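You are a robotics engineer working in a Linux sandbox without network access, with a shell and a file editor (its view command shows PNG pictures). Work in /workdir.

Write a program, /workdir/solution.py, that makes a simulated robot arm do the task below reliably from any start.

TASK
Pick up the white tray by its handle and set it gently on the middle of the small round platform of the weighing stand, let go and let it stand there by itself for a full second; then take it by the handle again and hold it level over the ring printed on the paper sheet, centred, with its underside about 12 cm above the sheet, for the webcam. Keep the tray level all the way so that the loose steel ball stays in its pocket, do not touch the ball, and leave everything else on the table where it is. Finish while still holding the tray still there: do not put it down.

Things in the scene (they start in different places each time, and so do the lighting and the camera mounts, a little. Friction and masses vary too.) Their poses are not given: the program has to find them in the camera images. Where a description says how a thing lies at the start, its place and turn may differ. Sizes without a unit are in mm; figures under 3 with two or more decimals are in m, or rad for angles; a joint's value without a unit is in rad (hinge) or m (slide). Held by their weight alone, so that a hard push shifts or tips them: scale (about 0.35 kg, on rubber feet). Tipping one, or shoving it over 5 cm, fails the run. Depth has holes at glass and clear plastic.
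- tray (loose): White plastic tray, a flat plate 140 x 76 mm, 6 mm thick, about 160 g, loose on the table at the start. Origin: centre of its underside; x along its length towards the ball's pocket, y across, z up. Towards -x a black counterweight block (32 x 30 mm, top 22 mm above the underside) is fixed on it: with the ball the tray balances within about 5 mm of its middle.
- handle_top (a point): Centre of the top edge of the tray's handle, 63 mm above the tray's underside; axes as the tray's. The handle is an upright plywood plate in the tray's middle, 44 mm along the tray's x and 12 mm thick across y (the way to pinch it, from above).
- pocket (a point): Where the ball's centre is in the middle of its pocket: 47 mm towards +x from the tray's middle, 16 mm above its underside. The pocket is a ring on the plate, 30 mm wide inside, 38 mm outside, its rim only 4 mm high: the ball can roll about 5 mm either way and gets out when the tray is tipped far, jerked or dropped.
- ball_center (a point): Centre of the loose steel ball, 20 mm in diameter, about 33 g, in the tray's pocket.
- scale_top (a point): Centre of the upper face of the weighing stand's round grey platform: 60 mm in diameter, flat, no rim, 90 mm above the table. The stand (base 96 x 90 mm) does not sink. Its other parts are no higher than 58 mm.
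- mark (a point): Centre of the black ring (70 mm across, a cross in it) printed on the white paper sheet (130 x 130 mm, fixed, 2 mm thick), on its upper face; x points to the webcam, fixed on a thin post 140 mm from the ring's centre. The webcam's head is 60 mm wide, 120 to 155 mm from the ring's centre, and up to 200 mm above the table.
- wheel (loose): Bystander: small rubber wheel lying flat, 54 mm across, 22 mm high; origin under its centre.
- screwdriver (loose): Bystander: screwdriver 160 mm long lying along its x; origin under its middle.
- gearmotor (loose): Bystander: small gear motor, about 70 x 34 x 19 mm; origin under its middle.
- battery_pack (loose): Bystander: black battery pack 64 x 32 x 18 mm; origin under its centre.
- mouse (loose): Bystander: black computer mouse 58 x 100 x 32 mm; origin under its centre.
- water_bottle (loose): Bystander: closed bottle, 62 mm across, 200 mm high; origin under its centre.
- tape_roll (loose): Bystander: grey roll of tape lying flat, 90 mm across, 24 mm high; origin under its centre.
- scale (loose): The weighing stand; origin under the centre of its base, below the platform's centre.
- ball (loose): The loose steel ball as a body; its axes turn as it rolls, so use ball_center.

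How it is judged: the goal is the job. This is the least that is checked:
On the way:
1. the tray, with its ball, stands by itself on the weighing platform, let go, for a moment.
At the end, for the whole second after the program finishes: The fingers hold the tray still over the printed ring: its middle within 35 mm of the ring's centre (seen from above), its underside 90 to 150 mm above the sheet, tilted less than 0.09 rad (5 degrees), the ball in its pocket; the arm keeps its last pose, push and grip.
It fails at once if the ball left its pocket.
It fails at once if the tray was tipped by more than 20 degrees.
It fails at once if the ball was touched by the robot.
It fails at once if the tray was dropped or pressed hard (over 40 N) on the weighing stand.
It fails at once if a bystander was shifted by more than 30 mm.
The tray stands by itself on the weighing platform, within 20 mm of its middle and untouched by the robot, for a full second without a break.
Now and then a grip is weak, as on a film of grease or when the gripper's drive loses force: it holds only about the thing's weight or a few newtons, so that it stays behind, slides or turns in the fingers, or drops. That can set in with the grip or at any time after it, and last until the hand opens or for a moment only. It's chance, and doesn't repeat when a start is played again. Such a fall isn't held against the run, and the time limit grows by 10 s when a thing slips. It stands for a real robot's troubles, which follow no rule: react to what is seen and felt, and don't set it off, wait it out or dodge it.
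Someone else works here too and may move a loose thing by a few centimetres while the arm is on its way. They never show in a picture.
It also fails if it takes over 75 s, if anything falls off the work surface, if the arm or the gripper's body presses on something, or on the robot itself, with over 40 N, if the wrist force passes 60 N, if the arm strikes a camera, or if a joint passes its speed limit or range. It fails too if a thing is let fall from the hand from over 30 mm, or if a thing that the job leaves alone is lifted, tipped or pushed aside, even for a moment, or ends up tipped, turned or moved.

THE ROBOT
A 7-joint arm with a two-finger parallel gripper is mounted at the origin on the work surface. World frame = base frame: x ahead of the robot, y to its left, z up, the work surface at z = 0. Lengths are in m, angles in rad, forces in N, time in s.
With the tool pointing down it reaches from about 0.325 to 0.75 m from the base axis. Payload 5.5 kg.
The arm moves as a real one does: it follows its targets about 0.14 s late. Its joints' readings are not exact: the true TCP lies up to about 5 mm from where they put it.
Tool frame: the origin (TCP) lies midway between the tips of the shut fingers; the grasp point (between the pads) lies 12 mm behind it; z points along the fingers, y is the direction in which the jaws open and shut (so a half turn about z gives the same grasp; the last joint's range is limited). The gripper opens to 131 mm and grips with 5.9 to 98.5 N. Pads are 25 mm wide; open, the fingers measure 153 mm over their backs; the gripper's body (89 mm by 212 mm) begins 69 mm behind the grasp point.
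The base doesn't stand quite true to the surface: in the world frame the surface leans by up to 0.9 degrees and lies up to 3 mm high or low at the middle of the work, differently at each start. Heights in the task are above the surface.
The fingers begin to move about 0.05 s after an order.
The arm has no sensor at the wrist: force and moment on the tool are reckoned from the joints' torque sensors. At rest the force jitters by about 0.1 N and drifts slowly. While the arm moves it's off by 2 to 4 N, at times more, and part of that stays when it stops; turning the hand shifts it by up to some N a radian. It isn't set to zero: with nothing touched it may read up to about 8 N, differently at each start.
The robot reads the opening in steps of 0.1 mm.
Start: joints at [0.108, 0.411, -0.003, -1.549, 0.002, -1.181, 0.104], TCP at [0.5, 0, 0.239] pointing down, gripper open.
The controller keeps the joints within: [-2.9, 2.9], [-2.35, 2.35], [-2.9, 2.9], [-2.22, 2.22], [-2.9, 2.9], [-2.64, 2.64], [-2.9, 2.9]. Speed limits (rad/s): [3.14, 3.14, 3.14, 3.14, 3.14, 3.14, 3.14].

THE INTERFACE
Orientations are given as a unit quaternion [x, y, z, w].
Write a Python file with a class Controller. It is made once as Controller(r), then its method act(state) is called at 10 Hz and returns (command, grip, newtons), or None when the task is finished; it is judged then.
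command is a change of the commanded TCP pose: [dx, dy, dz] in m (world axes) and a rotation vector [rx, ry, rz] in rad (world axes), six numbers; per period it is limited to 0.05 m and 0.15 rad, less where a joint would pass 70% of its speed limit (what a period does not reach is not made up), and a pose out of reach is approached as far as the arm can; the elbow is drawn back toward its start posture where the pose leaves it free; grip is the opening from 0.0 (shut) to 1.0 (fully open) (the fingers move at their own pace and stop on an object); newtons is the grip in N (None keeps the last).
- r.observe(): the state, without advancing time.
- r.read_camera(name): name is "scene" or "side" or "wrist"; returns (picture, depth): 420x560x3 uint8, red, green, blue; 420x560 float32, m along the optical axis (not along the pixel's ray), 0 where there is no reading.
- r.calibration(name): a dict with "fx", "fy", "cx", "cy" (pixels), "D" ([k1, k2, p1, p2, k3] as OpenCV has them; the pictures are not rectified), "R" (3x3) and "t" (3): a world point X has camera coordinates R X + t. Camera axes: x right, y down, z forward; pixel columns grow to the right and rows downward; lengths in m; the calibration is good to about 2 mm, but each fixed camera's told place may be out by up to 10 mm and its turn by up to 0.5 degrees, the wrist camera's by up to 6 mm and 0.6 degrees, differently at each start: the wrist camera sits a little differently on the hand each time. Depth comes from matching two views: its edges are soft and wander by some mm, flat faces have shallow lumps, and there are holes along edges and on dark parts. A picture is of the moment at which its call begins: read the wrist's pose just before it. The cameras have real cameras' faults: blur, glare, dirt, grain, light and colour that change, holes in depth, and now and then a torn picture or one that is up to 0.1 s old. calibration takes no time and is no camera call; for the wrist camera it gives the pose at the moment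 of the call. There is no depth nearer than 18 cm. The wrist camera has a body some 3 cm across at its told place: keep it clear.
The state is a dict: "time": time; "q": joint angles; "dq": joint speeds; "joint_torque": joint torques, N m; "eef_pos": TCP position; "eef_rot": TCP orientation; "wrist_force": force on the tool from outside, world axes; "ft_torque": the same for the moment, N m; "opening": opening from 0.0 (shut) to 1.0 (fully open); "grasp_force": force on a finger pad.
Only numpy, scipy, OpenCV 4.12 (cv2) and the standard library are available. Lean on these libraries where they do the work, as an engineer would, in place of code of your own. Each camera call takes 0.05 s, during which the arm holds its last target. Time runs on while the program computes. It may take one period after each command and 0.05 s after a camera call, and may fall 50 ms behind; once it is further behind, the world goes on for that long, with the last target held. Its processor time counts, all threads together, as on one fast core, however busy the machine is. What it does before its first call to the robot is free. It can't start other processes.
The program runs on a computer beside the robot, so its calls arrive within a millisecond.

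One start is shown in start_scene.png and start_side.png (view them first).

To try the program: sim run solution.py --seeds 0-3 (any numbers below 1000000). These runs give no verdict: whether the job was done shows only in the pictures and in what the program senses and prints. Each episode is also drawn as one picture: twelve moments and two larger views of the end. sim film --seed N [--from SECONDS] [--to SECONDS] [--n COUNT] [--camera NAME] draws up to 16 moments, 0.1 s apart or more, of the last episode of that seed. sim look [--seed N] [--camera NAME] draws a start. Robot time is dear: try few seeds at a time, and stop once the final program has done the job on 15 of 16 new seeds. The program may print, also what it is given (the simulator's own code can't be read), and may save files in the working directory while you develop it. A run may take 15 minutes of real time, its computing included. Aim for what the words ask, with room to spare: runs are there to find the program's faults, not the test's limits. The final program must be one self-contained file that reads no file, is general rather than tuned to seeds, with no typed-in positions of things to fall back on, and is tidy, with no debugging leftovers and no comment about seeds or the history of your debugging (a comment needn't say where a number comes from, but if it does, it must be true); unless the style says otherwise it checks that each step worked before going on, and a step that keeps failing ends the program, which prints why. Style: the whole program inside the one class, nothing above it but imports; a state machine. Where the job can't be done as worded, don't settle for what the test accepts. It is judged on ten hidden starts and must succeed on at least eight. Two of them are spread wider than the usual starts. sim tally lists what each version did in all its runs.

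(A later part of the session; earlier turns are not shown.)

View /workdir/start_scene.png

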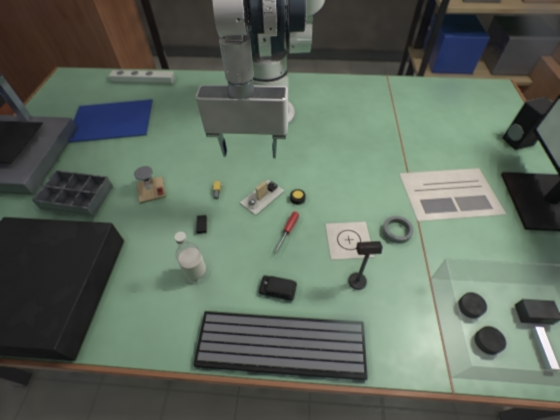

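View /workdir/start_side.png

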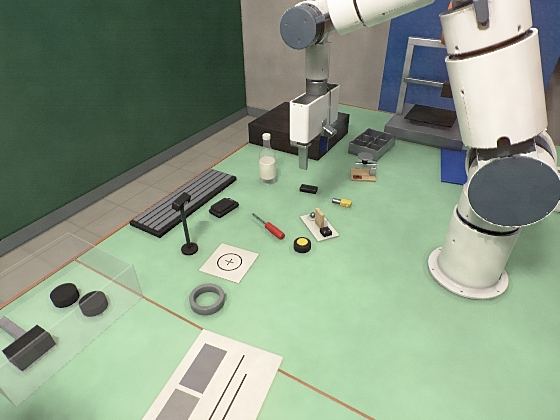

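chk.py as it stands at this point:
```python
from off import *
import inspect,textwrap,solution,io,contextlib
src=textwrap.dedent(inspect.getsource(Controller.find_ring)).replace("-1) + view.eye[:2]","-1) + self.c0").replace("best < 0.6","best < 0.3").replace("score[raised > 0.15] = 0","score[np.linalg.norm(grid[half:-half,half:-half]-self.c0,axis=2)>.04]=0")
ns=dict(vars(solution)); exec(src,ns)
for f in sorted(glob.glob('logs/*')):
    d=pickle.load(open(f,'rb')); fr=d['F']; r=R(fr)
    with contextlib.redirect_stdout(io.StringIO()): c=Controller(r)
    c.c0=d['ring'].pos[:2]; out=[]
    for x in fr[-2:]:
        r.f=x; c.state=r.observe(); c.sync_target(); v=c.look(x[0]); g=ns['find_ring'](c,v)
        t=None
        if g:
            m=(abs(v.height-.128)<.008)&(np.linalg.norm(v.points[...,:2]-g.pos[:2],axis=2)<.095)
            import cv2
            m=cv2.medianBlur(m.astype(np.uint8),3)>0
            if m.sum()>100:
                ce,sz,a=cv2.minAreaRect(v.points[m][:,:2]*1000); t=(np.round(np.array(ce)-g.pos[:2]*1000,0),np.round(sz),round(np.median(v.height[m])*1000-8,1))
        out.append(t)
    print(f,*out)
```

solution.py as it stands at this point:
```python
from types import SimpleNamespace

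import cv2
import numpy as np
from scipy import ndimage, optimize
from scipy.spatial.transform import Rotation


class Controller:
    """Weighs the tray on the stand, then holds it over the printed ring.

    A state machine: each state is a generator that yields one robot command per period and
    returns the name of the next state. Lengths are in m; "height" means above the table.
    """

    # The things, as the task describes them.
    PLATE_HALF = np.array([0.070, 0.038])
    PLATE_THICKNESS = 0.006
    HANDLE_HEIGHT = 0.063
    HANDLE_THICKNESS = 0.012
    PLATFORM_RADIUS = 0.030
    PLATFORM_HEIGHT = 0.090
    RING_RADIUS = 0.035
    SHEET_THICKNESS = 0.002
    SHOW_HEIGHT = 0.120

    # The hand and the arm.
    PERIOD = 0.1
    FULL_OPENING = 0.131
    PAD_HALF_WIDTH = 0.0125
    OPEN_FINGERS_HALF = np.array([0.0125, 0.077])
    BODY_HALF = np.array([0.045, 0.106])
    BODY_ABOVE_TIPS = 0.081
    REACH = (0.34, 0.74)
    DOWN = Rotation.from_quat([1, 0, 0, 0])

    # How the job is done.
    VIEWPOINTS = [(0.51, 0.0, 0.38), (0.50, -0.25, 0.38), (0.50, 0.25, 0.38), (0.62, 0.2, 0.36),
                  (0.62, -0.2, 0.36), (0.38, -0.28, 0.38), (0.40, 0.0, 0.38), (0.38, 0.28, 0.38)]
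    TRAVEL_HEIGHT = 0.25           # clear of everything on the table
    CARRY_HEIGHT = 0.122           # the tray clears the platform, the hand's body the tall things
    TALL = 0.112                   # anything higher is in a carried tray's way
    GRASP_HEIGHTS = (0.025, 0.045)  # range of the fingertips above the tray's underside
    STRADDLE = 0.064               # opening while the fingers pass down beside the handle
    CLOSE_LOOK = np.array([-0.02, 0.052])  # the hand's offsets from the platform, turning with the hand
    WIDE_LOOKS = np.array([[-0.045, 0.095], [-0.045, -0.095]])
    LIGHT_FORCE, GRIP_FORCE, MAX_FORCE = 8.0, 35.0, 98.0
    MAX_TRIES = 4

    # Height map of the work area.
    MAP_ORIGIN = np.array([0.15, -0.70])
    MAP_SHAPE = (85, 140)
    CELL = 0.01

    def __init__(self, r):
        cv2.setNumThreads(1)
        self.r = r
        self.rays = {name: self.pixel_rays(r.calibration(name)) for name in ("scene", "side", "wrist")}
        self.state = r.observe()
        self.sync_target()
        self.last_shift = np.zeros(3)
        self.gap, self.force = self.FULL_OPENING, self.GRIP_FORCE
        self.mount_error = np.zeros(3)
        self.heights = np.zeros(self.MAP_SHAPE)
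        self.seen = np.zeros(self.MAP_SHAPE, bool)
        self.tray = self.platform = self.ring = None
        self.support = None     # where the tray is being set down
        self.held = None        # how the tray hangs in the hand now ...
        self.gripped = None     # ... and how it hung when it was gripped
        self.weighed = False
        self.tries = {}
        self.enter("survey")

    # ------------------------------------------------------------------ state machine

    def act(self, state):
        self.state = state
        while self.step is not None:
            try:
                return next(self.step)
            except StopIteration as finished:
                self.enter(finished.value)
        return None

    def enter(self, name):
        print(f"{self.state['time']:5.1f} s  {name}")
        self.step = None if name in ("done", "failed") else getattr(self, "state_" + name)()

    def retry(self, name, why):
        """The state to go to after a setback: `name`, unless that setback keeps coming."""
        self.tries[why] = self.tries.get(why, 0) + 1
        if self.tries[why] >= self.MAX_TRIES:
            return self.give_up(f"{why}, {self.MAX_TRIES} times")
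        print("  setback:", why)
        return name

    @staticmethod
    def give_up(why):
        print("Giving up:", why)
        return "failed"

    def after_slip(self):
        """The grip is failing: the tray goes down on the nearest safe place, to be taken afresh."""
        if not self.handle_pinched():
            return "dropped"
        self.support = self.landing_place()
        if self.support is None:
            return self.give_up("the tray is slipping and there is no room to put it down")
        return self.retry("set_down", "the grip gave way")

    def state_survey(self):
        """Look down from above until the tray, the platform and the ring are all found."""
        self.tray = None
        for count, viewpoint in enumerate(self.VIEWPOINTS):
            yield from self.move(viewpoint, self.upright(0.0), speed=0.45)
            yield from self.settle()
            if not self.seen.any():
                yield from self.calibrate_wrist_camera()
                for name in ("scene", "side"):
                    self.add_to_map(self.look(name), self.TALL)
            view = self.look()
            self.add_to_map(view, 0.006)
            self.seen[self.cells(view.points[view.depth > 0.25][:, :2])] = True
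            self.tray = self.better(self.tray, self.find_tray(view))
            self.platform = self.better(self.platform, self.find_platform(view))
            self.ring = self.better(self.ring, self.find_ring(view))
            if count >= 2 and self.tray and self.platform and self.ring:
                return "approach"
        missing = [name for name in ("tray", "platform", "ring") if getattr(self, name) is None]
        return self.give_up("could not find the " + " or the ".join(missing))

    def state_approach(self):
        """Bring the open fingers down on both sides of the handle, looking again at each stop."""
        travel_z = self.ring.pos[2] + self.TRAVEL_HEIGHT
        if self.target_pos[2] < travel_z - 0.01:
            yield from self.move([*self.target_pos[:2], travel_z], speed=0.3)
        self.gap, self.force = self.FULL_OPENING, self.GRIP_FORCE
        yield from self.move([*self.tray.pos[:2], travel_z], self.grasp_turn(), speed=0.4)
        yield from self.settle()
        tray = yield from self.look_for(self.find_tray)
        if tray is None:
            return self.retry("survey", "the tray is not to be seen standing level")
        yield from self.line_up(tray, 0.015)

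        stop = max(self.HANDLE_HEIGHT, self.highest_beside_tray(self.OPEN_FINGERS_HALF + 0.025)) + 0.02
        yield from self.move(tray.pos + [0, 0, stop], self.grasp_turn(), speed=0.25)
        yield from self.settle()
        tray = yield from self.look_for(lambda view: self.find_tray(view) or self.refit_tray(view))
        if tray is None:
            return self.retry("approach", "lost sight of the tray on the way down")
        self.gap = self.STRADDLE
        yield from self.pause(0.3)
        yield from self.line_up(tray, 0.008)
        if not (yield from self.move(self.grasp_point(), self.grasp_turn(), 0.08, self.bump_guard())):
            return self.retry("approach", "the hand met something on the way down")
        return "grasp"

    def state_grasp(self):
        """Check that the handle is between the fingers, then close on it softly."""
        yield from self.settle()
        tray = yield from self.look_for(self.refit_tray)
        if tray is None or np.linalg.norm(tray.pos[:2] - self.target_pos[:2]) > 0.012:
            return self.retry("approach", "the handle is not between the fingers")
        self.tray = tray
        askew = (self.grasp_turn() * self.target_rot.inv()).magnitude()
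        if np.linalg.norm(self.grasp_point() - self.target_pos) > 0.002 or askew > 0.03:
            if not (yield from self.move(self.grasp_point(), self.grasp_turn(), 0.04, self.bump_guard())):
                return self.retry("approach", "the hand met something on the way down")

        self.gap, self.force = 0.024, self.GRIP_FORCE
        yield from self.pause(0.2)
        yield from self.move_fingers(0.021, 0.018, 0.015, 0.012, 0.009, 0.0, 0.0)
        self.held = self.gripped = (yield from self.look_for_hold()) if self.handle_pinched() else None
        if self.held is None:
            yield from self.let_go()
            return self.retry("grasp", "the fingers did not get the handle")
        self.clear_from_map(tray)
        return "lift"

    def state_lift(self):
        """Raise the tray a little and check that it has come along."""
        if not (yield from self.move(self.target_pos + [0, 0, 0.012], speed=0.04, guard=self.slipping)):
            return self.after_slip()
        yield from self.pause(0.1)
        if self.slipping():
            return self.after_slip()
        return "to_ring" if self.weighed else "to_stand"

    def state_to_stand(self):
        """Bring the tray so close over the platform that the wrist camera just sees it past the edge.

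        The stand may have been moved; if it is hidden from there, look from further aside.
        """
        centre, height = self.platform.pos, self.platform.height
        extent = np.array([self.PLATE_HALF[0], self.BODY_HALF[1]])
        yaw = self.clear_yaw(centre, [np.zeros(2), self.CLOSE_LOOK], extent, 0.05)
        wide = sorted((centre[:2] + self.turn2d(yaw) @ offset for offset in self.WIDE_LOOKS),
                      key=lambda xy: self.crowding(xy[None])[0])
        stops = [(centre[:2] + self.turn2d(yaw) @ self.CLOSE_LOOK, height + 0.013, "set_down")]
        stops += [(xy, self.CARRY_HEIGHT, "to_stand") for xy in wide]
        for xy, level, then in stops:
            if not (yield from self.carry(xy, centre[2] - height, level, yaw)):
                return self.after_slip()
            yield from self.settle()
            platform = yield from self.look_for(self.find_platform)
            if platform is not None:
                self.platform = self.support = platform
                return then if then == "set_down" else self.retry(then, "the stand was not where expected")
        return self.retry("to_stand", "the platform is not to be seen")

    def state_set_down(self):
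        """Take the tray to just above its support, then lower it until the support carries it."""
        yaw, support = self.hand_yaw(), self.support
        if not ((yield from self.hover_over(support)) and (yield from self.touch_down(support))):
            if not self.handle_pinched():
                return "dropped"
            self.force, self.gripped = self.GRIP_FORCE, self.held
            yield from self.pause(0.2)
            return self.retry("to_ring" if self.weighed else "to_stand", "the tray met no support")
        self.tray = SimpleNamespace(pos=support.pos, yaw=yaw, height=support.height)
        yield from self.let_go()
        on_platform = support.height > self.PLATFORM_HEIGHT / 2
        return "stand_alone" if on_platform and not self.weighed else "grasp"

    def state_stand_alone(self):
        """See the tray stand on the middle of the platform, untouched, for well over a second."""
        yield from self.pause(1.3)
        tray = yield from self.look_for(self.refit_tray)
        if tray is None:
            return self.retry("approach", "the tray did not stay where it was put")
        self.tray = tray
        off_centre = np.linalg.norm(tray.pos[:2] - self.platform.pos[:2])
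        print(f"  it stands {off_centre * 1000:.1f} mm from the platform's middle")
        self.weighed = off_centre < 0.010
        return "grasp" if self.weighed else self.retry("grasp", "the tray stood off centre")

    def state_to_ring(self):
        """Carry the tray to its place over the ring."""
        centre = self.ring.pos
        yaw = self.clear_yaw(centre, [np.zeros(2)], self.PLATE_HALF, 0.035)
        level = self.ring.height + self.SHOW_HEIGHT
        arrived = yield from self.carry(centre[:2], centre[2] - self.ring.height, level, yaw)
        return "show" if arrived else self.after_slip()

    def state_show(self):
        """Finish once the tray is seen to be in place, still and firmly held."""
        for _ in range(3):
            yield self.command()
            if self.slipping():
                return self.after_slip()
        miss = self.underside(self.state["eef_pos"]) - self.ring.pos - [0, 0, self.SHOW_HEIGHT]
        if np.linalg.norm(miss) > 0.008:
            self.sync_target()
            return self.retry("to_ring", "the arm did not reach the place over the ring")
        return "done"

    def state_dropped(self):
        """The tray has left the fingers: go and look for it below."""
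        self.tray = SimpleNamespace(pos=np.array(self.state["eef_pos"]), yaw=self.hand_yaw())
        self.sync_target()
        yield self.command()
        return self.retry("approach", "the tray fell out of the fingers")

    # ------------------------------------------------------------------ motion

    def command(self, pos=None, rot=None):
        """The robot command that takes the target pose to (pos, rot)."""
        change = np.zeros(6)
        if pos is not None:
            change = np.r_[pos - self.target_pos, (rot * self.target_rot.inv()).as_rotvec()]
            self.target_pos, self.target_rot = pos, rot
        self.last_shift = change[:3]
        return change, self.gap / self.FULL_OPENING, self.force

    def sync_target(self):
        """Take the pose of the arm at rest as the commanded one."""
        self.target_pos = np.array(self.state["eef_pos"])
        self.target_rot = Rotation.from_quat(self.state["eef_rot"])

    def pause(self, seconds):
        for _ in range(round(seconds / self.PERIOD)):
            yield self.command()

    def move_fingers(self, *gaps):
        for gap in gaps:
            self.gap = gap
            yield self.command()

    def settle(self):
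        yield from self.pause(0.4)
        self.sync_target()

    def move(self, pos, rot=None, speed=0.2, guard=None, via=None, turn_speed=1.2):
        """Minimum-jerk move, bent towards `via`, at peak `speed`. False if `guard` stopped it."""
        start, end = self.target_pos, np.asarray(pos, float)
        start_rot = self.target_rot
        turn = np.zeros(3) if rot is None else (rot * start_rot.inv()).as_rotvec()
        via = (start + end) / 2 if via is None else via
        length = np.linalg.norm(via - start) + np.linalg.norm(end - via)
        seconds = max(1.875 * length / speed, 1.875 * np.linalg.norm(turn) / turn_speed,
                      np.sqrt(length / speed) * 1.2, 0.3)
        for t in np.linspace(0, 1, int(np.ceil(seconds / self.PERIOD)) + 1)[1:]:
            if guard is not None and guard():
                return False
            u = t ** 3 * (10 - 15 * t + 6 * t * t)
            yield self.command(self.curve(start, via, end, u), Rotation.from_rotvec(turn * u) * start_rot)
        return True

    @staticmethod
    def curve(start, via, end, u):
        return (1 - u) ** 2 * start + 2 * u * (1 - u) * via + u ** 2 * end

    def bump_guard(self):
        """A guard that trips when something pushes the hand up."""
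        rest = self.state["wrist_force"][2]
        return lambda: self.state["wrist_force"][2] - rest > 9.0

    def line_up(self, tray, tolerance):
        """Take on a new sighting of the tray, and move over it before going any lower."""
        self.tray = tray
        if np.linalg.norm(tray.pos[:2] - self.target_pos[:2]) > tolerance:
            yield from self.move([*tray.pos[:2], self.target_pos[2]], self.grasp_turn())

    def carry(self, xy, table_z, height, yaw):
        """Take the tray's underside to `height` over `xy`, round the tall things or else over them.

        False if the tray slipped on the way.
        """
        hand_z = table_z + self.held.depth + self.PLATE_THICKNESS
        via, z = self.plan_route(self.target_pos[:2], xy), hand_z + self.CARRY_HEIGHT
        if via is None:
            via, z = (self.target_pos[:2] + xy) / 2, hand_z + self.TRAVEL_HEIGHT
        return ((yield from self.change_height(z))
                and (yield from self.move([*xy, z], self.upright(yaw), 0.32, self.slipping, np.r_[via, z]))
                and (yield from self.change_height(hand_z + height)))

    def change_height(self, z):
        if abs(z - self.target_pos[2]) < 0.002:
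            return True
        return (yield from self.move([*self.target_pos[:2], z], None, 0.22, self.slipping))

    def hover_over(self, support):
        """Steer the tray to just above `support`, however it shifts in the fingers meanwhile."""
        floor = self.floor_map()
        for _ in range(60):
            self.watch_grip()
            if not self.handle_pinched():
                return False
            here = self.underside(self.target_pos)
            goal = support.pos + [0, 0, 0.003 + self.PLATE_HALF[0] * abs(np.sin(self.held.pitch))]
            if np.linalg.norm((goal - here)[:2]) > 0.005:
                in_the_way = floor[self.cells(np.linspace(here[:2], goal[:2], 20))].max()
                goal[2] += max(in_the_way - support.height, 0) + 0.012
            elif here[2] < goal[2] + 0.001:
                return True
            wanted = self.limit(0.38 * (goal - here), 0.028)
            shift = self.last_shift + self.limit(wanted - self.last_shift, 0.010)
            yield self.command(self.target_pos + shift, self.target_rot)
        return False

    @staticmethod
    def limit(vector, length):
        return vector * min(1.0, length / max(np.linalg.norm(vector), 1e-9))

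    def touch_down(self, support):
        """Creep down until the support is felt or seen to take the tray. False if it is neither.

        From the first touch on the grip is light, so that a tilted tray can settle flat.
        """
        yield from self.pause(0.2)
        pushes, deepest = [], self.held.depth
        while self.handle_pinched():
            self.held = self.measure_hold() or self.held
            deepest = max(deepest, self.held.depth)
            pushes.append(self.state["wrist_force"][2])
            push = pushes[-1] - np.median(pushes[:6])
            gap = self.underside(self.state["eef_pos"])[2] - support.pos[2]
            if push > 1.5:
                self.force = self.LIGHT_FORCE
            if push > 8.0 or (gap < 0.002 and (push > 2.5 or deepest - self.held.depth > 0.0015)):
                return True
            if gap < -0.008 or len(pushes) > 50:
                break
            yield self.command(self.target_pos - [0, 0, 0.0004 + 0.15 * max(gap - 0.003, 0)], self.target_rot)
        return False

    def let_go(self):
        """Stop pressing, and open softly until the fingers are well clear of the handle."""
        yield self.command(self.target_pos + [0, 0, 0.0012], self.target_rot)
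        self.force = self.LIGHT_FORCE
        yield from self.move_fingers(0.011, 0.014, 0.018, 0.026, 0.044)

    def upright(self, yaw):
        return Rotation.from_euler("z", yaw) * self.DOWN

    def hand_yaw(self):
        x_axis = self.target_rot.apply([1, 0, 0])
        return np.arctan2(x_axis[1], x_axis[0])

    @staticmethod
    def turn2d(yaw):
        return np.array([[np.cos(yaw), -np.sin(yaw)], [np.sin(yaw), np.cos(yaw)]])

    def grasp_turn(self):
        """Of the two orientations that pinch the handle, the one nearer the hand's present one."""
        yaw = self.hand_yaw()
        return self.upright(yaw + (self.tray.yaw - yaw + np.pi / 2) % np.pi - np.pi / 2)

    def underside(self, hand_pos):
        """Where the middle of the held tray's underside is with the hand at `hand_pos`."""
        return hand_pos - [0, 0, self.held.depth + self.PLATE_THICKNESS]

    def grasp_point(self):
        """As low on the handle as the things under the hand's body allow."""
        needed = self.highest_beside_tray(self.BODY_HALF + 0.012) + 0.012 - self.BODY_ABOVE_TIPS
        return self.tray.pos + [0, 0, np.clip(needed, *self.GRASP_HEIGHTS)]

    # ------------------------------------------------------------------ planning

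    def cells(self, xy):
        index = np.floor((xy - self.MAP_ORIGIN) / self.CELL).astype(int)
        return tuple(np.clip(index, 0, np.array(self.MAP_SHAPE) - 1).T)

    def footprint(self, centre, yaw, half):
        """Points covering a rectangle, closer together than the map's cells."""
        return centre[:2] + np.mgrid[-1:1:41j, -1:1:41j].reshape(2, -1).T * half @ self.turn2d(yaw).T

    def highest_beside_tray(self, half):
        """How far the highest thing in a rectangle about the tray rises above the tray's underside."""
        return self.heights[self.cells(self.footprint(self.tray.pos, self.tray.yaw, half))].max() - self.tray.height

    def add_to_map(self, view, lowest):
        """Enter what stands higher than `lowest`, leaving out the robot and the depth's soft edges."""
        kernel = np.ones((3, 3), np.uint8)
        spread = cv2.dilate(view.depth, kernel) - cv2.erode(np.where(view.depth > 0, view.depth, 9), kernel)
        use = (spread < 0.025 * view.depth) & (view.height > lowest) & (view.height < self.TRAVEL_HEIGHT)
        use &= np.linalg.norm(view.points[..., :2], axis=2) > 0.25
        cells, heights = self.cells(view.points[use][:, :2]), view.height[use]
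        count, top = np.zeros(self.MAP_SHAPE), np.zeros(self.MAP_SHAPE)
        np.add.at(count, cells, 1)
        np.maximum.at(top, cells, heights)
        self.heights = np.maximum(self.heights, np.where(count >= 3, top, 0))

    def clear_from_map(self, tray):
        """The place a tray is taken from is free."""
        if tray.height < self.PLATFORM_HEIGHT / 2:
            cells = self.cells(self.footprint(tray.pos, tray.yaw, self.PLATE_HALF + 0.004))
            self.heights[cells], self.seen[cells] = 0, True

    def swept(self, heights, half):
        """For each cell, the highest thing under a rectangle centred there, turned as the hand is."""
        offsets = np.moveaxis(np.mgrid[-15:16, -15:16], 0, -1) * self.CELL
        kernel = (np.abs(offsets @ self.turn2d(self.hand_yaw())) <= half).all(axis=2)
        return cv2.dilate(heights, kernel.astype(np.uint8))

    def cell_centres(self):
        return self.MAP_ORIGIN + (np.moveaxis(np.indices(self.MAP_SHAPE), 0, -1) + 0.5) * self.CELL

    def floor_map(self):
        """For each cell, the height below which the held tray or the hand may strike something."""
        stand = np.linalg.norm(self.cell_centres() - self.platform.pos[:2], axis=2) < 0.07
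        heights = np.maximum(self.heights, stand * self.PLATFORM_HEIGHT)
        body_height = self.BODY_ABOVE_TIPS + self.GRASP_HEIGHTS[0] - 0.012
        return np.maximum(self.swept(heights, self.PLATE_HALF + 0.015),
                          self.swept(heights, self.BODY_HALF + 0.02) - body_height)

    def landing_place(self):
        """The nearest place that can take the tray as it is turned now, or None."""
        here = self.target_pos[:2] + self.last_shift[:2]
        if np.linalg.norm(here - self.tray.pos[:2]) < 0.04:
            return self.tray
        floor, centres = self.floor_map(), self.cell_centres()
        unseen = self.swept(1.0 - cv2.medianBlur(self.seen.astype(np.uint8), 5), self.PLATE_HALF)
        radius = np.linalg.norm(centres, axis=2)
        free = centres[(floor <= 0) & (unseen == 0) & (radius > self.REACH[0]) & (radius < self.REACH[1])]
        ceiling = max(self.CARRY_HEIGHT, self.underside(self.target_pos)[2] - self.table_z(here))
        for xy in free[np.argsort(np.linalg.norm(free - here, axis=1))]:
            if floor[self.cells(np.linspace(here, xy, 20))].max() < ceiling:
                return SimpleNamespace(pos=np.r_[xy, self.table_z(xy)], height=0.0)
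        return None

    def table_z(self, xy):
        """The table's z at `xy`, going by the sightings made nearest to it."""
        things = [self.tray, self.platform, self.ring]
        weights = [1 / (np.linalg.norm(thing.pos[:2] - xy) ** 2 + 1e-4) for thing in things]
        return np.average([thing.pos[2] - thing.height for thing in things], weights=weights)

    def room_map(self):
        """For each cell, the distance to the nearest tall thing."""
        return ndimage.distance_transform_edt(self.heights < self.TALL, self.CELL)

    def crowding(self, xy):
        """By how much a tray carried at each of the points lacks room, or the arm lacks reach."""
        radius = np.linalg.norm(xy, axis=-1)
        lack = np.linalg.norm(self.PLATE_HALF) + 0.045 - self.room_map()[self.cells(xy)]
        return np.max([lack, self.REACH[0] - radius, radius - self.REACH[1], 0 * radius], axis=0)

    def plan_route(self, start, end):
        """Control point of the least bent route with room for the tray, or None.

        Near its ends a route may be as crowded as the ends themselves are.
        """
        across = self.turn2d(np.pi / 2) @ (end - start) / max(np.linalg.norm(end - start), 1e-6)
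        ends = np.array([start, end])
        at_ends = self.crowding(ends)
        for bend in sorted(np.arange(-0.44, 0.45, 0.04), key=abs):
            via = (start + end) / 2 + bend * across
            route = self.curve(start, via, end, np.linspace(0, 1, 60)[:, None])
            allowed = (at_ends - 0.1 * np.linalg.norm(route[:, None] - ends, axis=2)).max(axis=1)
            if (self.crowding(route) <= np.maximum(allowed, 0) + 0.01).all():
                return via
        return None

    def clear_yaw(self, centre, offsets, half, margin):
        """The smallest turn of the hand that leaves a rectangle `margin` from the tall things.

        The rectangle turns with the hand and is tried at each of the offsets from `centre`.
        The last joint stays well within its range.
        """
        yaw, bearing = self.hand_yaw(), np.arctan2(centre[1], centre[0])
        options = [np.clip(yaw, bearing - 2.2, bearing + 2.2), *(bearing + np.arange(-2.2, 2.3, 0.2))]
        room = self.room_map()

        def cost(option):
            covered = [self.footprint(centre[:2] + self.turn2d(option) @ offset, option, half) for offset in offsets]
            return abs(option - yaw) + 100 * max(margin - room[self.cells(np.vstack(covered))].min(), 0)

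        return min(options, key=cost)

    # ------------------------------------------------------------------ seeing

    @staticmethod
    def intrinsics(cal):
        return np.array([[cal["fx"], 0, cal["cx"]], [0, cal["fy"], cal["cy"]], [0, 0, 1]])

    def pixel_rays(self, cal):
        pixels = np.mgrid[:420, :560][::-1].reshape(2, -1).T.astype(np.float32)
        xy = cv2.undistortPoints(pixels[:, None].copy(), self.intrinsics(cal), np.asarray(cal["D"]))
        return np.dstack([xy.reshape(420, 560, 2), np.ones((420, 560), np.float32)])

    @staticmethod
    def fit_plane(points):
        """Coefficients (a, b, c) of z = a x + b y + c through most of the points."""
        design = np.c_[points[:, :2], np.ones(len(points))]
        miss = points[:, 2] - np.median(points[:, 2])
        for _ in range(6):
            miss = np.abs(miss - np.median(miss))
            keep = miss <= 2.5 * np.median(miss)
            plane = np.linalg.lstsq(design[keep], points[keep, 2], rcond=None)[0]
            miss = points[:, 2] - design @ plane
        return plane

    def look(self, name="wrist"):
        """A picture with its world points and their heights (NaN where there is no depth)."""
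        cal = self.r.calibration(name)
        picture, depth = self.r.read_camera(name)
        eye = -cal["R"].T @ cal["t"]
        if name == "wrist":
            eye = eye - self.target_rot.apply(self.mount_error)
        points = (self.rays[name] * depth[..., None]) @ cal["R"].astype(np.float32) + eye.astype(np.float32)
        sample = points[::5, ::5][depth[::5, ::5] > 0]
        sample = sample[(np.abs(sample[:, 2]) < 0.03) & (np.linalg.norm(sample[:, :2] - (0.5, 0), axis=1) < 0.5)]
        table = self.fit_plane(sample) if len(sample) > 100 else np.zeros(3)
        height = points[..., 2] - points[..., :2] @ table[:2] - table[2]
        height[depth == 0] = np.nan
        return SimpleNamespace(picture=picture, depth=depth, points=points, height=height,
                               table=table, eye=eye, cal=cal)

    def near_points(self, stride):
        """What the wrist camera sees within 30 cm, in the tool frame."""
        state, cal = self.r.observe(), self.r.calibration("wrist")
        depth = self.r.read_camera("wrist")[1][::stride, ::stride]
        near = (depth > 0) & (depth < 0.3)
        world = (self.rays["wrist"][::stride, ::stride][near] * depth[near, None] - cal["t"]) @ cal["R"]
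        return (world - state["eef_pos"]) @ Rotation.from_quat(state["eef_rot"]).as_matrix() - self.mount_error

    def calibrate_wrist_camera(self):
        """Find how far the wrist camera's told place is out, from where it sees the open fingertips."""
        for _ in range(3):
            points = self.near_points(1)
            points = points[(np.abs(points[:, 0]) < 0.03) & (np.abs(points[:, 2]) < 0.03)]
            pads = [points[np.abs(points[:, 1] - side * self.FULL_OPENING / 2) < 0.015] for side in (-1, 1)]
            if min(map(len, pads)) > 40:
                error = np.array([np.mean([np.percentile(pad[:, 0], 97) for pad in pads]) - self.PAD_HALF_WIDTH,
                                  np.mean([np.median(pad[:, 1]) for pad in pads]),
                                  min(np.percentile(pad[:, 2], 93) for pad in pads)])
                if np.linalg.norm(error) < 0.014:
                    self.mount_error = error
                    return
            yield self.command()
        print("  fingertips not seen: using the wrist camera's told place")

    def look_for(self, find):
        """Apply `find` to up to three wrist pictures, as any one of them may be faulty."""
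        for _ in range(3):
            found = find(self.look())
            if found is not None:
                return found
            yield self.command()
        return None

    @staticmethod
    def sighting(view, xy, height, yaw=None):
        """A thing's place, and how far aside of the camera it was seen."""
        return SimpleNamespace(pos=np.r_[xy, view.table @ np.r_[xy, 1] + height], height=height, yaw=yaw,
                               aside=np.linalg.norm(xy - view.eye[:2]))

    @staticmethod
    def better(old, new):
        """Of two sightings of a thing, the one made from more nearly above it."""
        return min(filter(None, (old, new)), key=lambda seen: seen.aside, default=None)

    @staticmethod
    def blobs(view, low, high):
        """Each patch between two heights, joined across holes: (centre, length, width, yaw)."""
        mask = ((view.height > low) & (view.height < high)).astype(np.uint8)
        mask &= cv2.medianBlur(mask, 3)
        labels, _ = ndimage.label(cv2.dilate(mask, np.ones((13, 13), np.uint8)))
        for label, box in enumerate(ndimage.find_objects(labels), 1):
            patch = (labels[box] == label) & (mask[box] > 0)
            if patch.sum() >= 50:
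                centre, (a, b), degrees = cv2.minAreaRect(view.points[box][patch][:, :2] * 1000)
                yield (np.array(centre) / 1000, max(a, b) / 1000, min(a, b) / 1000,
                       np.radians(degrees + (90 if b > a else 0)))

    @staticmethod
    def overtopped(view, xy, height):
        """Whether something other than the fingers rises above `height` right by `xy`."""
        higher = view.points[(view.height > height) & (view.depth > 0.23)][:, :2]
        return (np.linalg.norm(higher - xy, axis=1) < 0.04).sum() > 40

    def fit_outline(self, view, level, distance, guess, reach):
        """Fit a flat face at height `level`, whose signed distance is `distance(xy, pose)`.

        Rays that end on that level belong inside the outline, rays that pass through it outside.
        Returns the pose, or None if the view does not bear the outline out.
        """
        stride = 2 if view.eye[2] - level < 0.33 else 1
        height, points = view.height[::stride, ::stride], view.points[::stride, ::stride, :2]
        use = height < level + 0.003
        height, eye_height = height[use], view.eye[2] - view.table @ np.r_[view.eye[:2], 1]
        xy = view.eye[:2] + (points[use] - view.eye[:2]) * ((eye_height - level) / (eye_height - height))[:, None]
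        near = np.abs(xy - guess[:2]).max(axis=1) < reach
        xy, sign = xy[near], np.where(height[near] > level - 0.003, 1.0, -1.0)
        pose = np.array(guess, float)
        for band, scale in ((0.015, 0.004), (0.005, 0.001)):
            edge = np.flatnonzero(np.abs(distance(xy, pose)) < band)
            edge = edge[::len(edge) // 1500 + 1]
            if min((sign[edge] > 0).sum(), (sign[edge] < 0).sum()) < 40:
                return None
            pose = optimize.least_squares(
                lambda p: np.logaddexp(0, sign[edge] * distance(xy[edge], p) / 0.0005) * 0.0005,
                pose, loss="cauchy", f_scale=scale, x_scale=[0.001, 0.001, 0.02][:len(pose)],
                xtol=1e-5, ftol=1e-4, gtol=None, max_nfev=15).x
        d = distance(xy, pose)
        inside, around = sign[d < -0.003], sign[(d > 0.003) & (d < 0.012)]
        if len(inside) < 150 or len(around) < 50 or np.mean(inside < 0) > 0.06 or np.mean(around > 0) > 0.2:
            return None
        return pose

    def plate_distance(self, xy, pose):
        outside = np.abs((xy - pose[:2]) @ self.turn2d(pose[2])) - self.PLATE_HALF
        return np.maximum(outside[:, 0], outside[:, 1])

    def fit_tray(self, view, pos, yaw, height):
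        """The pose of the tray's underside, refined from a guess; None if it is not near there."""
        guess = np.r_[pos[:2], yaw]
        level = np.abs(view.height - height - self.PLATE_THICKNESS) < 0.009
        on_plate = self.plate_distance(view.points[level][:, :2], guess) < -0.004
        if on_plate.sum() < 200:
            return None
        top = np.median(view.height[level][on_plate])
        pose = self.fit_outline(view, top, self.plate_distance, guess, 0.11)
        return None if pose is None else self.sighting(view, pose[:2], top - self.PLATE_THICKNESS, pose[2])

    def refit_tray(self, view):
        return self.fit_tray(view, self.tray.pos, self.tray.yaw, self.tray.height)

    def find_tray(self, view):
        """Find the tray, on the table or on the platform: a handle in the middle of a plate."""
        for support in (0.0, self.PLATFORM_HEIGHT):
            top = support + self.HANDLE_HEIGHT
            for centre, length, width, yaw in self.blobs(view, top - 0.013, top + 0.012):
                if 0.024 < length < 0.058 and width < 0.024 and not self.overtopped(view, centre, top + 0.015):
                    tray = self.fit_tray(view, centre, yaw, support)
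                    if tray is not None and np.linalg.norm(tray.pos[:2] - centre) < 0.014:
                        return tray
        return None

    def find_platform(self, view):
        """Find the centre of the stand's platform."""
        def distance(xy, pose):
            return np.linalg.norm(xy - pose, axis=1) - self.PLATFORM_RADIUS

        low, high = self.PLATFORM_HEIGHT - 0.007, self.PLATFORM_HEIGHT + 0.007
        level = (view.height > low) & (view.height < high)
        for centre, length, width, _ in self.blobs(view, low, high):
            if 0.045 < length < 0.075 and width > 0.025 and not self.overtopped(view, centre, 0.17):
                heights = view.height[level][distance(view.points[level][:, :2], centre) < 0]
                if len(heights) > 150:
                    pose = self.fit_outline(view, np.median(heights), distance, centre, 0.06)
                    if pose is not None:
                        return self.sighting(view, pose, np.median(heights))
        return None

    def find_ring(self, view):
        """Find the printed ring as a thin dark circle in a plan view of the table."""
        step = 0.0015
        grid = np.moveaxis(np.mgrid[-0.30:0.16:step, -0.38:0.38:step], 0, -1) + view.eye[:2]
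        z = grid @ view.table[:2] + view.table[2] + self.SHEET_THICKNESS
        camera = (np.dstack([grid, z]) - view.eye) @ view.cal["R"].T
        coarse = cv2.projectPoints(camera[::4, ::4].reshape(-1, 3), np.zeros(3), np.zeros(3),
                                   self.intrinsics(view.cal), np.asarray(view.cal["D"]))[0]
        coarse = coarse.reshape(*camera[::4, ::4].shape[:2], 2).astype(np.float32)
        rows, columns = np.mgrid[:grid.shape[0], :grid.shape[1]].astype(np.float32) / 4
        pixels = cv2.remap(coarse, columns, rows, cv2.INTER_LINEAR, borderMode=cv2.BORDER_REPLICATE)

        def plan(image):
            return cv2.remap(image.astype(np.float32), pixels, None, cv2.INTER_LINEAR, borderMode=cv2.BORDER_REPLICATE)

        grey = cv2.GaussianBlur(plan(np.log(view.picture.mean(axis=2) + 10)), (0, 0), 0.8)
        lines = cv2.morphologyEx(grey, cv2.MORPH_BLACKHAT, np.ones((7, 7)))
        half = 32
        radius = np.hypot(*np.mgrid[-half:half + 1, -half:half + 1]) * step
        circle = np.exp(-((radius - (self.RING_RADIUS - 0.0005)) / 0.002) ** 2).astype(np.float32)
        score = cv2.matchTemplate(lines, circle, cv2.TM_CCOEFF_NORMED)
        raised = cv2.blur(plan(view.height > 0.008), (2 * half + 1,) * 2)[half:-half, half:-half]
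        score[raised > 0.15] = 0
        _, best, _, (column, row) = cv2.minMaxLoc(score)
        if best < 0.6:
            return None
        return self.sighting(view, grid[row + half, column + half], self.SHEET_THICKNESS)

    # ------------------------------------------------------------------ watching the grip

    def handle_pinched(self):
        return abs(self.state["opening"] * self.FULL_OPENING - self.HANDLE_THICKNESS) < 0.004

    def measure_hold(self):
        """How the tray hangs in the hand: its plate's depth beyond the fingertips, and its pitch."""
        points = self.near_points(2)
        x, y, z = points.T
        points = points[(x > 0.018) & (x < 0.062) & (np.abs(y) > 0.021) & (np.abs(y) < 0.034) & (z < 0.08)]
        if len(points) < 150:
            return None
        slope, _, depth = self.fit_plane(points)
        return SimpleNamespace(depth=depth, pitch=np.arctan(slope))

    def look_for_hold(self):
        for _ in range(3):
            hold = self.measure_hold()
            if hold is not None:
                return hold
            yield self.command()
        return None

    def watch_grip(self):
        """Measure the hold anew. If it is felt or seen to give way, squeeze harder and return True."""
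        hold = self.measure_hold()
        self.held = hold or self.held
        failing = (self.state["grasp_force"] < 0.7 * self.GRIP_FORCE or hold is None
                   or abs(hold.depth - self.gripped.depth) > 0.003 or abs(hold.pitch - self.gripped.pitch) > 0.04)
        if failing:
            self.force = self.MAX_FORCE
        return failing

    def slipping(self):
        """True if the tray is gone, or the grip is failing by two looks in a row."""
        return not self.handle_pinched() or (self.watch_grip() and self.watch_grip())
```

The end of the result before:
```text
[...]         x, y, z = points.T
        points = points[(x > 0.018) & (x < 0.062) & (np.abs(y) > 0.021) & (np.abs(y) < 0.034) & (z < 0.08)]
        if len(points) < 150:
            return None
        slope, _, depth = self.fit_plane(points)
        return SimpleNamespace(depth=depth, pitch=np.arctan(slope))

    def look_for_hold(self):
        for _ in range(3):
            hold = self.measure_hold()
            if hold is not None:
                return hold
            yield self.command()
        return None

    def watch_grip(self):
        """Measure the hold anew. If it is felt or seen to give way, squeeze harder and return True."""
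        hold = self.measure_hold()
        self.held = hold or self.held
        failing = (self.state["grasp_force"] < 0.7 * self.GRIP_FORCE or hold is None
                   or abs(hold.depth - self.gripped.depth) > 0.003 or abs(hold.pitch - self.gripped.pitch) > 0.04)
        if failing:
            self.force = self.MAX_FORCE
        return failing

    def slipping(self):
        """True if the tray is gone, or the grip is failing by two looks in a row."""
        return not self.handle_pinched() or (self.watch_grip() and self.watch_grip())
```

```bash
cd /workdir; sed -i 's/m=cv2.medianBlur(m.astype(np.uint8),3)>0/m\&=cv2.medianBlur(m.astype(np.uint8),3)>0/' chk.py; python3 chk.py; python3 - <<'E'
s=open('solution.py').read()
def between(a,b,new):
    global s
    i=s.index(a); j=s.index(b,i) if b else len(s); s=s[:i]+new+s[j:]
def rep(a,b):
    global s
    assert s.count(a)==1,a
    s=s.replace(a,b)
between("    TRAVEL_HEIGHT =","    LIGHT_FORCE,",'''    TRAVEL_HEIGHT = 0.25            # clear of everything on the table
    CARRY_HEIGHT = 0.122            # the tray clears the platform, the hand's body the tall things
    TALL = 0.112                    # anything higher is in a carried tray's way
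    GRASP_HEIGHTS = (0.025, 0.045)  # range of the fingertips above the tray's underside
    STRADDLE = 0.064                # opening while the fingers pass down beside the handle
    # Offsets of the hand from the platform, turning with the hand, at which the tray does not hide it.
    CLOSE_LOOK = np.array([-0.02, 0.052])
    WIDE_LOOKS = np.array([[-0.045, 0.095], [-0.045, -0.095]])
''')
rep('''        stop = max(self.HANDLE_HEIGHT, self.highest_beside_tray(self.OPEN_FINGERS_HALF + 0.025)) + 0.02
''','''        stop = 0.02 + max(self.HANDLE_HEIGHT, self.highest_beside_tray(self.OPEN_FINGERS_HALF + 0.025),
                          self.highest_beside_tray(self.BODY_HALF + 0.025) - self.BODY_ABOVE_TIPS)
''')
between("    def state_to_stand","    def state_set_down",'''    def state_to_stand(self):
        """Bring the tray almost over the platform and locate that afresh: the stand may have been moved."""
        centre, height = self.platform.pos, self.platform.height
        extent = np.array([self.PLATE_HALF[0], self.BODY_HALF[1]])
        yaw = self.clear_yaw(centre, np.array([[0, 0], self.CLOSE_LOOK]), extent, 0.05)
        spot = centre[:2] + self.turn2d(yaw) @ self.CLOSE_LOOK
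        if not (yield from self.carry(spot, centre[2] - height, height + 0.013, yaw)):
            return self.after_slip()
        yield from self.settle()
        platform = yield from self.look_for(self.find_platform)
        if platform is None:
            return self.retry("find_stand", "the platform is not where it was")
        self.platform = self.support = platform
        return "set_down"

    def state_find_stand(self):
        """Look for the platform from further to either side."""
        centre, yaw = self.platform.pos, self.hand_yaw()
        spots = centre[:2] + self.WIDE_LOOKS @ self.turn2d(yaw).T
        crowding = self.crowding(spots)
        for spot in spots[crowding <= max(crowding.min(), 0.02)]:
            if not (yield from self.carry(spot, centre[2] - self.platform.height, self.CARRY_HEIGHT, yaw)):
                return self.after_slip()
            yield from self.settle()
            platform = yield from self.look_for(self.find_platform)
            if platform is not None:
                self.platform = platform
                break
        return "to_stand"

''')
rep("self.clear_yaw(centre, [np.zeros(2)], self.PLATE_HALF, 0.035)","self.clear_yaw(centre, np.zeros((1, 2)), self.PLATE_HALF, 0.035)")
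rep('''        """The tray has left the fingers: go and look for it below."""
        self.tray = SimpleNamespace(pos=np.array(self.state["eef_pos"]), yaw=self.hand_yaw())
        self.sync_target()
        yield self.command()
''','''        """The tray has left the fingers: go no lower, and look for it below."""
        here = np.array(self.state["eef_pos"])
        self.tray = SimpleNamespace(pos=here, yaw=self.hand_yaw())
        yield self.command(np.r_[self.target_pos[:2], max(self.target_pos[2], here[2])], self.target_rot)
''')
rep('''        radius = np.linalg.norm(xy, axis=-1)
        lack = np.linalg.norm(self.PLATE_HALF) + 0.045 - self.room_map()[self.cells(xy)]
        return np.max([lack, self.REACH[0] - radius, radius - self.REACH[1], 0 * radius], axis=0)
''','''        lack = np.linalg.norm(self.PLATE_HALF) + 0.045 - self.room_map()[self.cells(xy)]
        return np.maximum(lack, self.beyond_reach(xy))

    def beyond_reach(self, xy):
        radius = np.linalg.norm(xy, axis=-1)
        return np.abs(radius - np.clip(radius, *self.REACH))
''')
rep('''        radius = np.linalg.norm(centres, axis=2)
        free = centres[(floor <= 0) & (unseen == 0) & (radius > self.REACH[0]) & (radius < self.REACH[1])]
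''','''        free = centres[(floor <= 0) & (unseen == 0) & (self.beyond_reach(centres) == 0)]
''')
rep('''            covered = [self.footprint(centre[:2] + self.turn2d(option) @ offset, option, half) for offset in offsets]
            return abs(option - yaw) + 100 * max(margin - room[self.cells(np.vstack(covered))].min(), 0)
''','''            spots = centre[:2] + offsets @ self.turn2d(option).T
            covered = np.vstack([self.footprint(spot, option, half) for spot in spots])
            lack = max(margin - room[self.cells(covered)].min(), 0) + self.beyond_reach(spots).max()
            return abs(option - yaw) + 100 * lack
''')
rep("        The last joint stays well within its range.","        Those places stay within reach, and the last joint well within its range.")
between("    def look_for(self","    @staticmethod\n    def sighting",'''    def persist(self, measure):
        """The first result of up to three tries, as any one picture may be faulty."""
        for _ in range(3):
            result = measure()
            if result is not None:
                return result
            yield self.command()
        return None

    def look_for(self, find):
        return (yield from self.persist(lambda: find(self.look())))

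''')
between("    def look_for_hold","    def watch_grip","")
rep("(yield from self.look_for_hold())","(yield from self.persist(self.measure_hold))")
between("    def calibrate_wrist_camera","    def persist",'''    def measure_mount_error(self):
        """How far the wrist camera's told place is out, from where it sees the open fingertips."""
        points = self.near_points(1)
        points = points[(np.abs(points[:, 0]) < 0.03) & (np.abs(points[:, 2]) < 0.03)]
        pads = [points[np.abs(points[:, 1] - side * self.FULL_OPENING / 2) < 0.015] for side in (-1, 1)]
        if min(map(len, pads)) < 40:
            return None
        error = np.array([np.mean([np.percentile(pad[:, 0], 97) for pad in pads]) - self.PAD_HALF_WIDTH,
                          np.mean([np.median(pad[:, 1]) for pad in pads]),
                          min(np.percentile(pad[:, 2], 93) for pad in pads)])
        return error if np.linalg.norm(error) < 0.014 else None

    def calibrate_wrist_camera(self):
        error = yield from self.persist(self.measure_mount_error)
        if error is None:
            print("  fingertips not seen: using the wrist camera's told place")
        else:
            self.mount_error = error

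''')
rep('''            return cv2.remap(image.astype(np.float32), pixels, None, cv2.INTER_LINEAR, borderMode=cv2.BORDER_REPLICATE)
''','''            return cv2.remap(image.astype(np.float32), pixels, None, cv2.INTER_LINEAR,
                             borderMode=cv2.BORDER_REPLICATE)
''')
open('solution.py','w').write(s)
E
awk 'length>118' solution.py; sed -n '/-- motion/,/def room_map/p' solution.py
```

```text
logs/20268_21766.pkl (array([ 5., -7.]), array([141.,  74.]), np.float64(120.1)) (array([ 2., -2.]), array([133.,  78.]), np.float64(120.9))
logs/20268_21769.pkl (array([-3., -1.]), array([137.,  72.]), np.float64(119.7)) (array([-6.,  2.]), array([134.,  76.]), np.float64(120.6))
logs/20269_21765.pkl (array([-3., -5.]), array([ 82., 135.]), np.float64(120.6)) (array([-2.,  3.]), array([ 70., 144.]), np.float64(120.6))
logs/20269_21768.pkl (array([ 4., -4.]), array([143.,  72.]), np.float64(120.5)) (array([-1., -7.]), array([136.,  79.]), np.float64(121.0))
logs/20467_15998.pkl (array([0., 2.]), array([140.,  73.]), np.float64(120.1)) (array([-5., 11.]), array([134.,  70.]), np.float64(120.3))
logs/20477_17522.pkl (array([-1., -2.]), array([137.,  77.]), np.float64(119.9)) (array([-16.,  12.]), array([150.,  72.]), np.float64(121.0))
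logs/20480_17869.pkl (array([12.,  9.]), array([104.,  78.]), np.float64(119.2)) (array([-1.,  1.]), array([137.,  81.]), np.float64(120.4))
logs/20482_17894.pkl (array([ 3., -6.]), array([131.,  75.]), np.float64(120.0)) (array([ 4., -3.]), array([140.,  76.]), np.float64(120.0))
    # ------------------------------------------------------------------ motion

    def command(self, pos=None, rot=None):
        """The robot command that takes the target pose to (pos, rot)."""
        change = np.zeros(6)
        if pos is not None:
            change = np.r_[pos - self.target_pos, (rot * self.target_rot.inv()).as_rotvec()]
            self.target_pos, self.target_rot = pos, rot
        self.last_shift = change[:3]
        return change, self.gap / self.FULL_OPENING, self.force

    def sync_target(self):
        """Take the pose of the arm at rest as the commanded one."""
        self.target_pos = np.array(self.state["eef_pos"])
        self.target_rot = Rotation.from_quat(self.state["eef_rot"])

    def pause(self, seconds):
        for _ in range(round(seconds / self.PERIOD)):
            yield self.command()

    def move_fingers(self, *gaps):
        for gap in gaps:
            self.gap = gap
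            yield self.command()

    def settle(self):
        yield from self.pause(0.4)
        self.sync_target()

    def move(self, pos, rot=None, speed=0.2, guard=None, via=None, turn_speed=1.2):
        """Minimum-jerk move, bent towards `via`, at peak `speed`. False if `guard` stopped it."""
        start, end = self.target_pos, np.asarray(pos, float)
        start_rot = self.target_rot
        turn = np.zeros(3) if rot is None else (rot * start_rot.inv()).as_rotvec()
        via = (start + end) / 2 if via is None else via
        length = np.linalg.norm(via - start) + np.linalg.norm(end - via)
        seconds = max(1.875 * length / speed, 1.875 * np.linalg.norm(turn) / turn_speed,
                      np.sqrt(length / speed) * 1.2, 0.3)
        for t in np.linspace(0, 1, int(np.ceil(seconds / self.PERIOD)) + 1)[1:]:
            if guard is not None and guard():
                return False
            u = t ** 3 * (10 - 15 * t + 6 * t * t)
            yield self.command(self.curve(start, via, end, u), Rotation.from_rotvec(turn * u) * start_rot)
        return True

    @staticmethod
    def curve(start, via, end, u):
        return (1 - u) ** 2 * start + 2 * u * (1 - u) * via + u ** 2 * end

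    def bump_guard(self):
        """A guard that trips when something pushes the hand up."""
        rest = self.state["wrist_force"][2]
        return lambda: self.state["wrist_force"][2] - rest > 9.0

    def line_up(self, tray, tolerance):
        """Take on a new sighting of the tray, and move over it before going any lower."""
        self.tray = tray
        if np.linalg.norm(tray.pos[:2] - self.target_pos[:2]) > tolerance:
            yield from self.move([*tray.pos[:2], self.target_pos[2]], self.grasp_turn())

    def carry(self, xy, table_z, height, yaw):
        """Take the tray's underside to `height` over `xy`, round the tall things or else over them.

        False if the tray slipped on the way.
        """
        hand_z = table_z + self.held.depth + self.PLATE_THICKNESS
        via, z = self.plan_route(self.target_pos[:2], xy), hand_z + self.CARRY_HEIGHT
        if via is None:
            via, z = (self.target_pos[:2] + xy) / 2, hand_z + self.TRAVEL_HEIGHT
        return ((yield from self.change_height(z))
                and (yield from self.move([*xy, z], self.upright(yaw), 0.32, self.slipping, np.r_[via, z]))
                and (yield from self.change_height(hand_z + height)))

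    def change_height(self, z):
        if abs(z - self.target_pos[2]) < 0.002:
            return True
        return (yield from self.move([*self.target_pos[:2], z], None, 0.22, self.slipping))

    def hover_over(self, support):
        """Steer the tray to just above `support`, however it shifts in the fingers meanwhile."""
        floor = self.floor_map()
        for _ in range(60):
            self.watch_grip()
            if not self.handle_pinched():
                return False
            here = self.underside(self.target_pos)
            goal = support.pos + [0, 0, 0.003 + self.PLATE_HALF[0] * abs(np.sin(self.held.pitch))]
            if np.linalg.norm((goal - here)[:2]) > 0.005:
                in_the_way = floor[self.cells(np.linspace(here[:2], goal[:2], 20))].max()
                goal[2] += max(in_the_way - support.height, 0) + 0.012
            elif here[2] < goal[2] + 0.001:
                return True
            wanted = self.limit(0.38 * (goal - here), 0.028)
            shift = self.last_shift + self.limit(wanted - self.last_shift, 0.010)
            yield self.command(self.target_pos + shift, self.target_rot)
        return False

    @staticmethod
    def limit(vector, length):
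        return vector * min(1.0, length / max(np.linalg.norm(vector), 1e-9))

    def touch_down(self, support):
        """Creep down until the support is felt or seen to take the tray. False if it is neither.

        From the first touch on the grip is light, so that a tilted tray can settle flat.
        """
        yield from self.pause(0.2)
        pushes, deepest = [], self.held.depth
        while self.handle_pinched():
            self.held = self.measure_hold() or self.held
            deepest = max(deepest, self.held.depth)
            pushes.append(self.state["wrist_force"][2])
            push = pushes[-1] - np.median(pushes[:6])
            gap = self.underside(self.state["eef_pos"])[2] - support.pos[2]
            if push > 1.5:
                self.force = self.LIGHT_FORCE
            if push > 8.0 or (gap < 0.002 and (push > 2.5 or deepest - self.held.depth > 0.0015)):
                return True
            if gap < -0.008 or len(pushes) > 50:
                break
            yield self.command(self.target_pos - [0, 0, 0.0004 + 0.15 * max(gap - 0.003, 0)], self.target_rot)
        return False

    def let_go(self):
        """Stop pressing, and open softly until the fingers are well clear of the handle."""
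        yield self.command(self.target_pos + [0, 0, 0.0012], self.target_rot)
        self.force = self.LIGHT_FORCE
        yield from self.move_fingers(0.011, 0.014, 0.018, 0.026, 0.044)

    def upright(self, yaw):
        return Rotation.from_euler("z", yaw) * self.DOWN

    def hand_yaw(self):
        x_axis = self.target_rot.apply([1, 0, 0])
        return np.arctan2(x_axis[1], x_axis[0])

    @staticmethod
    def turn2d(yaw):
        return np.array([[np.cos(yaw), -np.sin(yaw)], [np.sin(yaw), np.cos(yaw)]])

    def grasp_turn(self):
        """Of the two orientations that pinch the handle, the one nearer the hand's present one."""
        yaw = self.hand_yaw()
        return self.upright(yaw + (self.tray.yaw - yaw + np.pi / 2) % np.pi - np.pi / 2)

    def underside(self, hand_pos):
        """Where the middle of the held tray's underside is with the hand at `hand_pos`."""
        return hand_pos - [0, 0, self.held.depth + self.PLATE_THICKNESS]

    def grasp_point(self):
        """As low on the handle as the things under the hand's body allow."""
        needed = self.highest_beside_tray(self.BODY_HALF + 0.012) + 0.012 - self.BODY_ABOVE_TIPS
        return self.tray.pos + [0, 0, np.clip(needed, *self.GRASP_HEIGHTS)]

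    # ------------------------------------------------------------------ planning

    def cells(self, xy):
        index = np.floor((xy - self.MAP_ORIGIN) / self.CELL).astype(int)
        return tuple(np.clip(index, 0, np.array(self.MAP_SHAPE) - 1).T)

    def footprint(self, centre, yaw, half):
        """Points covering a rectangle, closer together than the map's cells."""
        return centre[:2] + np.mgrid[-1:1:41j, -1:1:41j].reshape(2, -1).T * half @ self.turn2d(yaw).T

    def highest_beside_tray(self, half):
        """How far the highest thing in a rectangle about the tray rises above the tray's underside."""
        return self.heights[self.cells(self.footprint(self.tray.pos, self.tray.yaw, half))].max() - self.tray.height

    def add_to_map(self, view, lowest):
        """Enter what stands higher than `lowest`, leaving out the robot and the depth's soft edges."""
        kernel = np.ones((3, 3), np.uint8)
        spread = cv2.dilate(view.depth, kernel) - cv2.erode(np.where(view.depth > 0, view.depth, 9), kernel)
        use = (spread < 0.025 * view.depth) & (view.height > lowest) & (view.height < self.TRAVEL_HEIGHT)
        use &= np.linalg.norm(view.points[..., :2], axis=2) > 0.25
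        cells, heights = self.cells(view.points[use][:, :2]), view.height[use]
        count, top = np.zeros(self.MAP_SHAPE), np.zeros(self.MAP_SHAPE)
        np.add.at(count, cells, 1)
        np.maximum.at(top, cells, heights)
        self.heights = np.maximum(self.heights, np.where(count >= 3, top, 0))

    def clear_from_map(self, tray):
        """The place a tray is taken from is free."""
        if tray.height < self.PLATFORM_HEIGHT / 2:
            cells = self.cells(self.footprint(tray.pos, tray.yaw, self.PLATE_HALF + 0.004))
            self.heights[cells], self.seen[cells] = 0, True

    def swept(self, heights, half):
        """For each cell, the highest thing under a rectangle centred there, turned as the hand is."""
        offsets = np.moveaxis(np.mgrid[-15:16, -15:16], 0, -1) * self.CELL
        kernel = (np.abs(offsets @ self.turn2d(self.hand_yaw())) <= half).all(axis=2)
        return cv2.dilate(heights, kernel.astype(np.uint8))

    def cell_centres(self):
        return self.MAP_ORIGIN + (np.moveaxis(np.indices(self.MAP_SHAPE), 0, -1) + 0.5) * self.CELL

    def floor_map(self):
        """For each cell, the height below which the held tray or the hand may strike something."""
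        stand = np.linalg.norm(self.cell_centres() - self.platform.pos[:2], axis=2) < 0.07
        heights = np.maximum(self.heights, stand * self.PLATFORM_HEIGHT)
        body_height = self.BODY_ABOVE_TIPS + self.GRASP_HEIGHTS[0] - 0.012
        return np.maximum(self.swept(heights, self.PLATE_HALF + 0.015),
                          self.swept(heights, self.BODY_HALF + 0.02) - body_height)

    def landing_place(self):
        """The nearest place that can take the tray as it is turned now, or None."""
        here = self.target_pos[:2] + self.last_shift[:2]
        if np.linalg.norm(here - self.tray.pos[:2]) < 0.04:
            return self.tray
        floor, centres = self.floor_map(), self.cell_centres()
        unseen = self.swept(1.0 - cv2.medianBlur(self.seen.astype(np.uint8), 5), self.PLATE_HALF)
        free = centres[(floor <= 0) & (unseen == 0) & (self.beyond_reach(centres) == 0)]
        ceiling = max(self.CARRY_HEIGHT, self.underside(self.target_pos)[2] - self.table_z(here))
        for xy in free[np.argsort(np.linalg.norm(free - here, axis=1))]:
            if floor[self.cells(np.linspace(here, xy, 20))].max() < ceiling:
                return SimpleNamespace(pos=np.r_[xy, self.table_z(xy)], height=0.0)
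        return None

    def table_z(self, xy):
        """The table's z at `xy`, going by the sightings made nearest to it."""
        things = [self.tray, self.platform, self.ring]
        weights = [1 / (np.linalg.norm(thing.pos[:2] - xy) ** 2 + 1e-4) for thing in things]
        return np.average([thing.pos[2] - thing.height for thing in things], weights=weights)

    def room_map(self):
```

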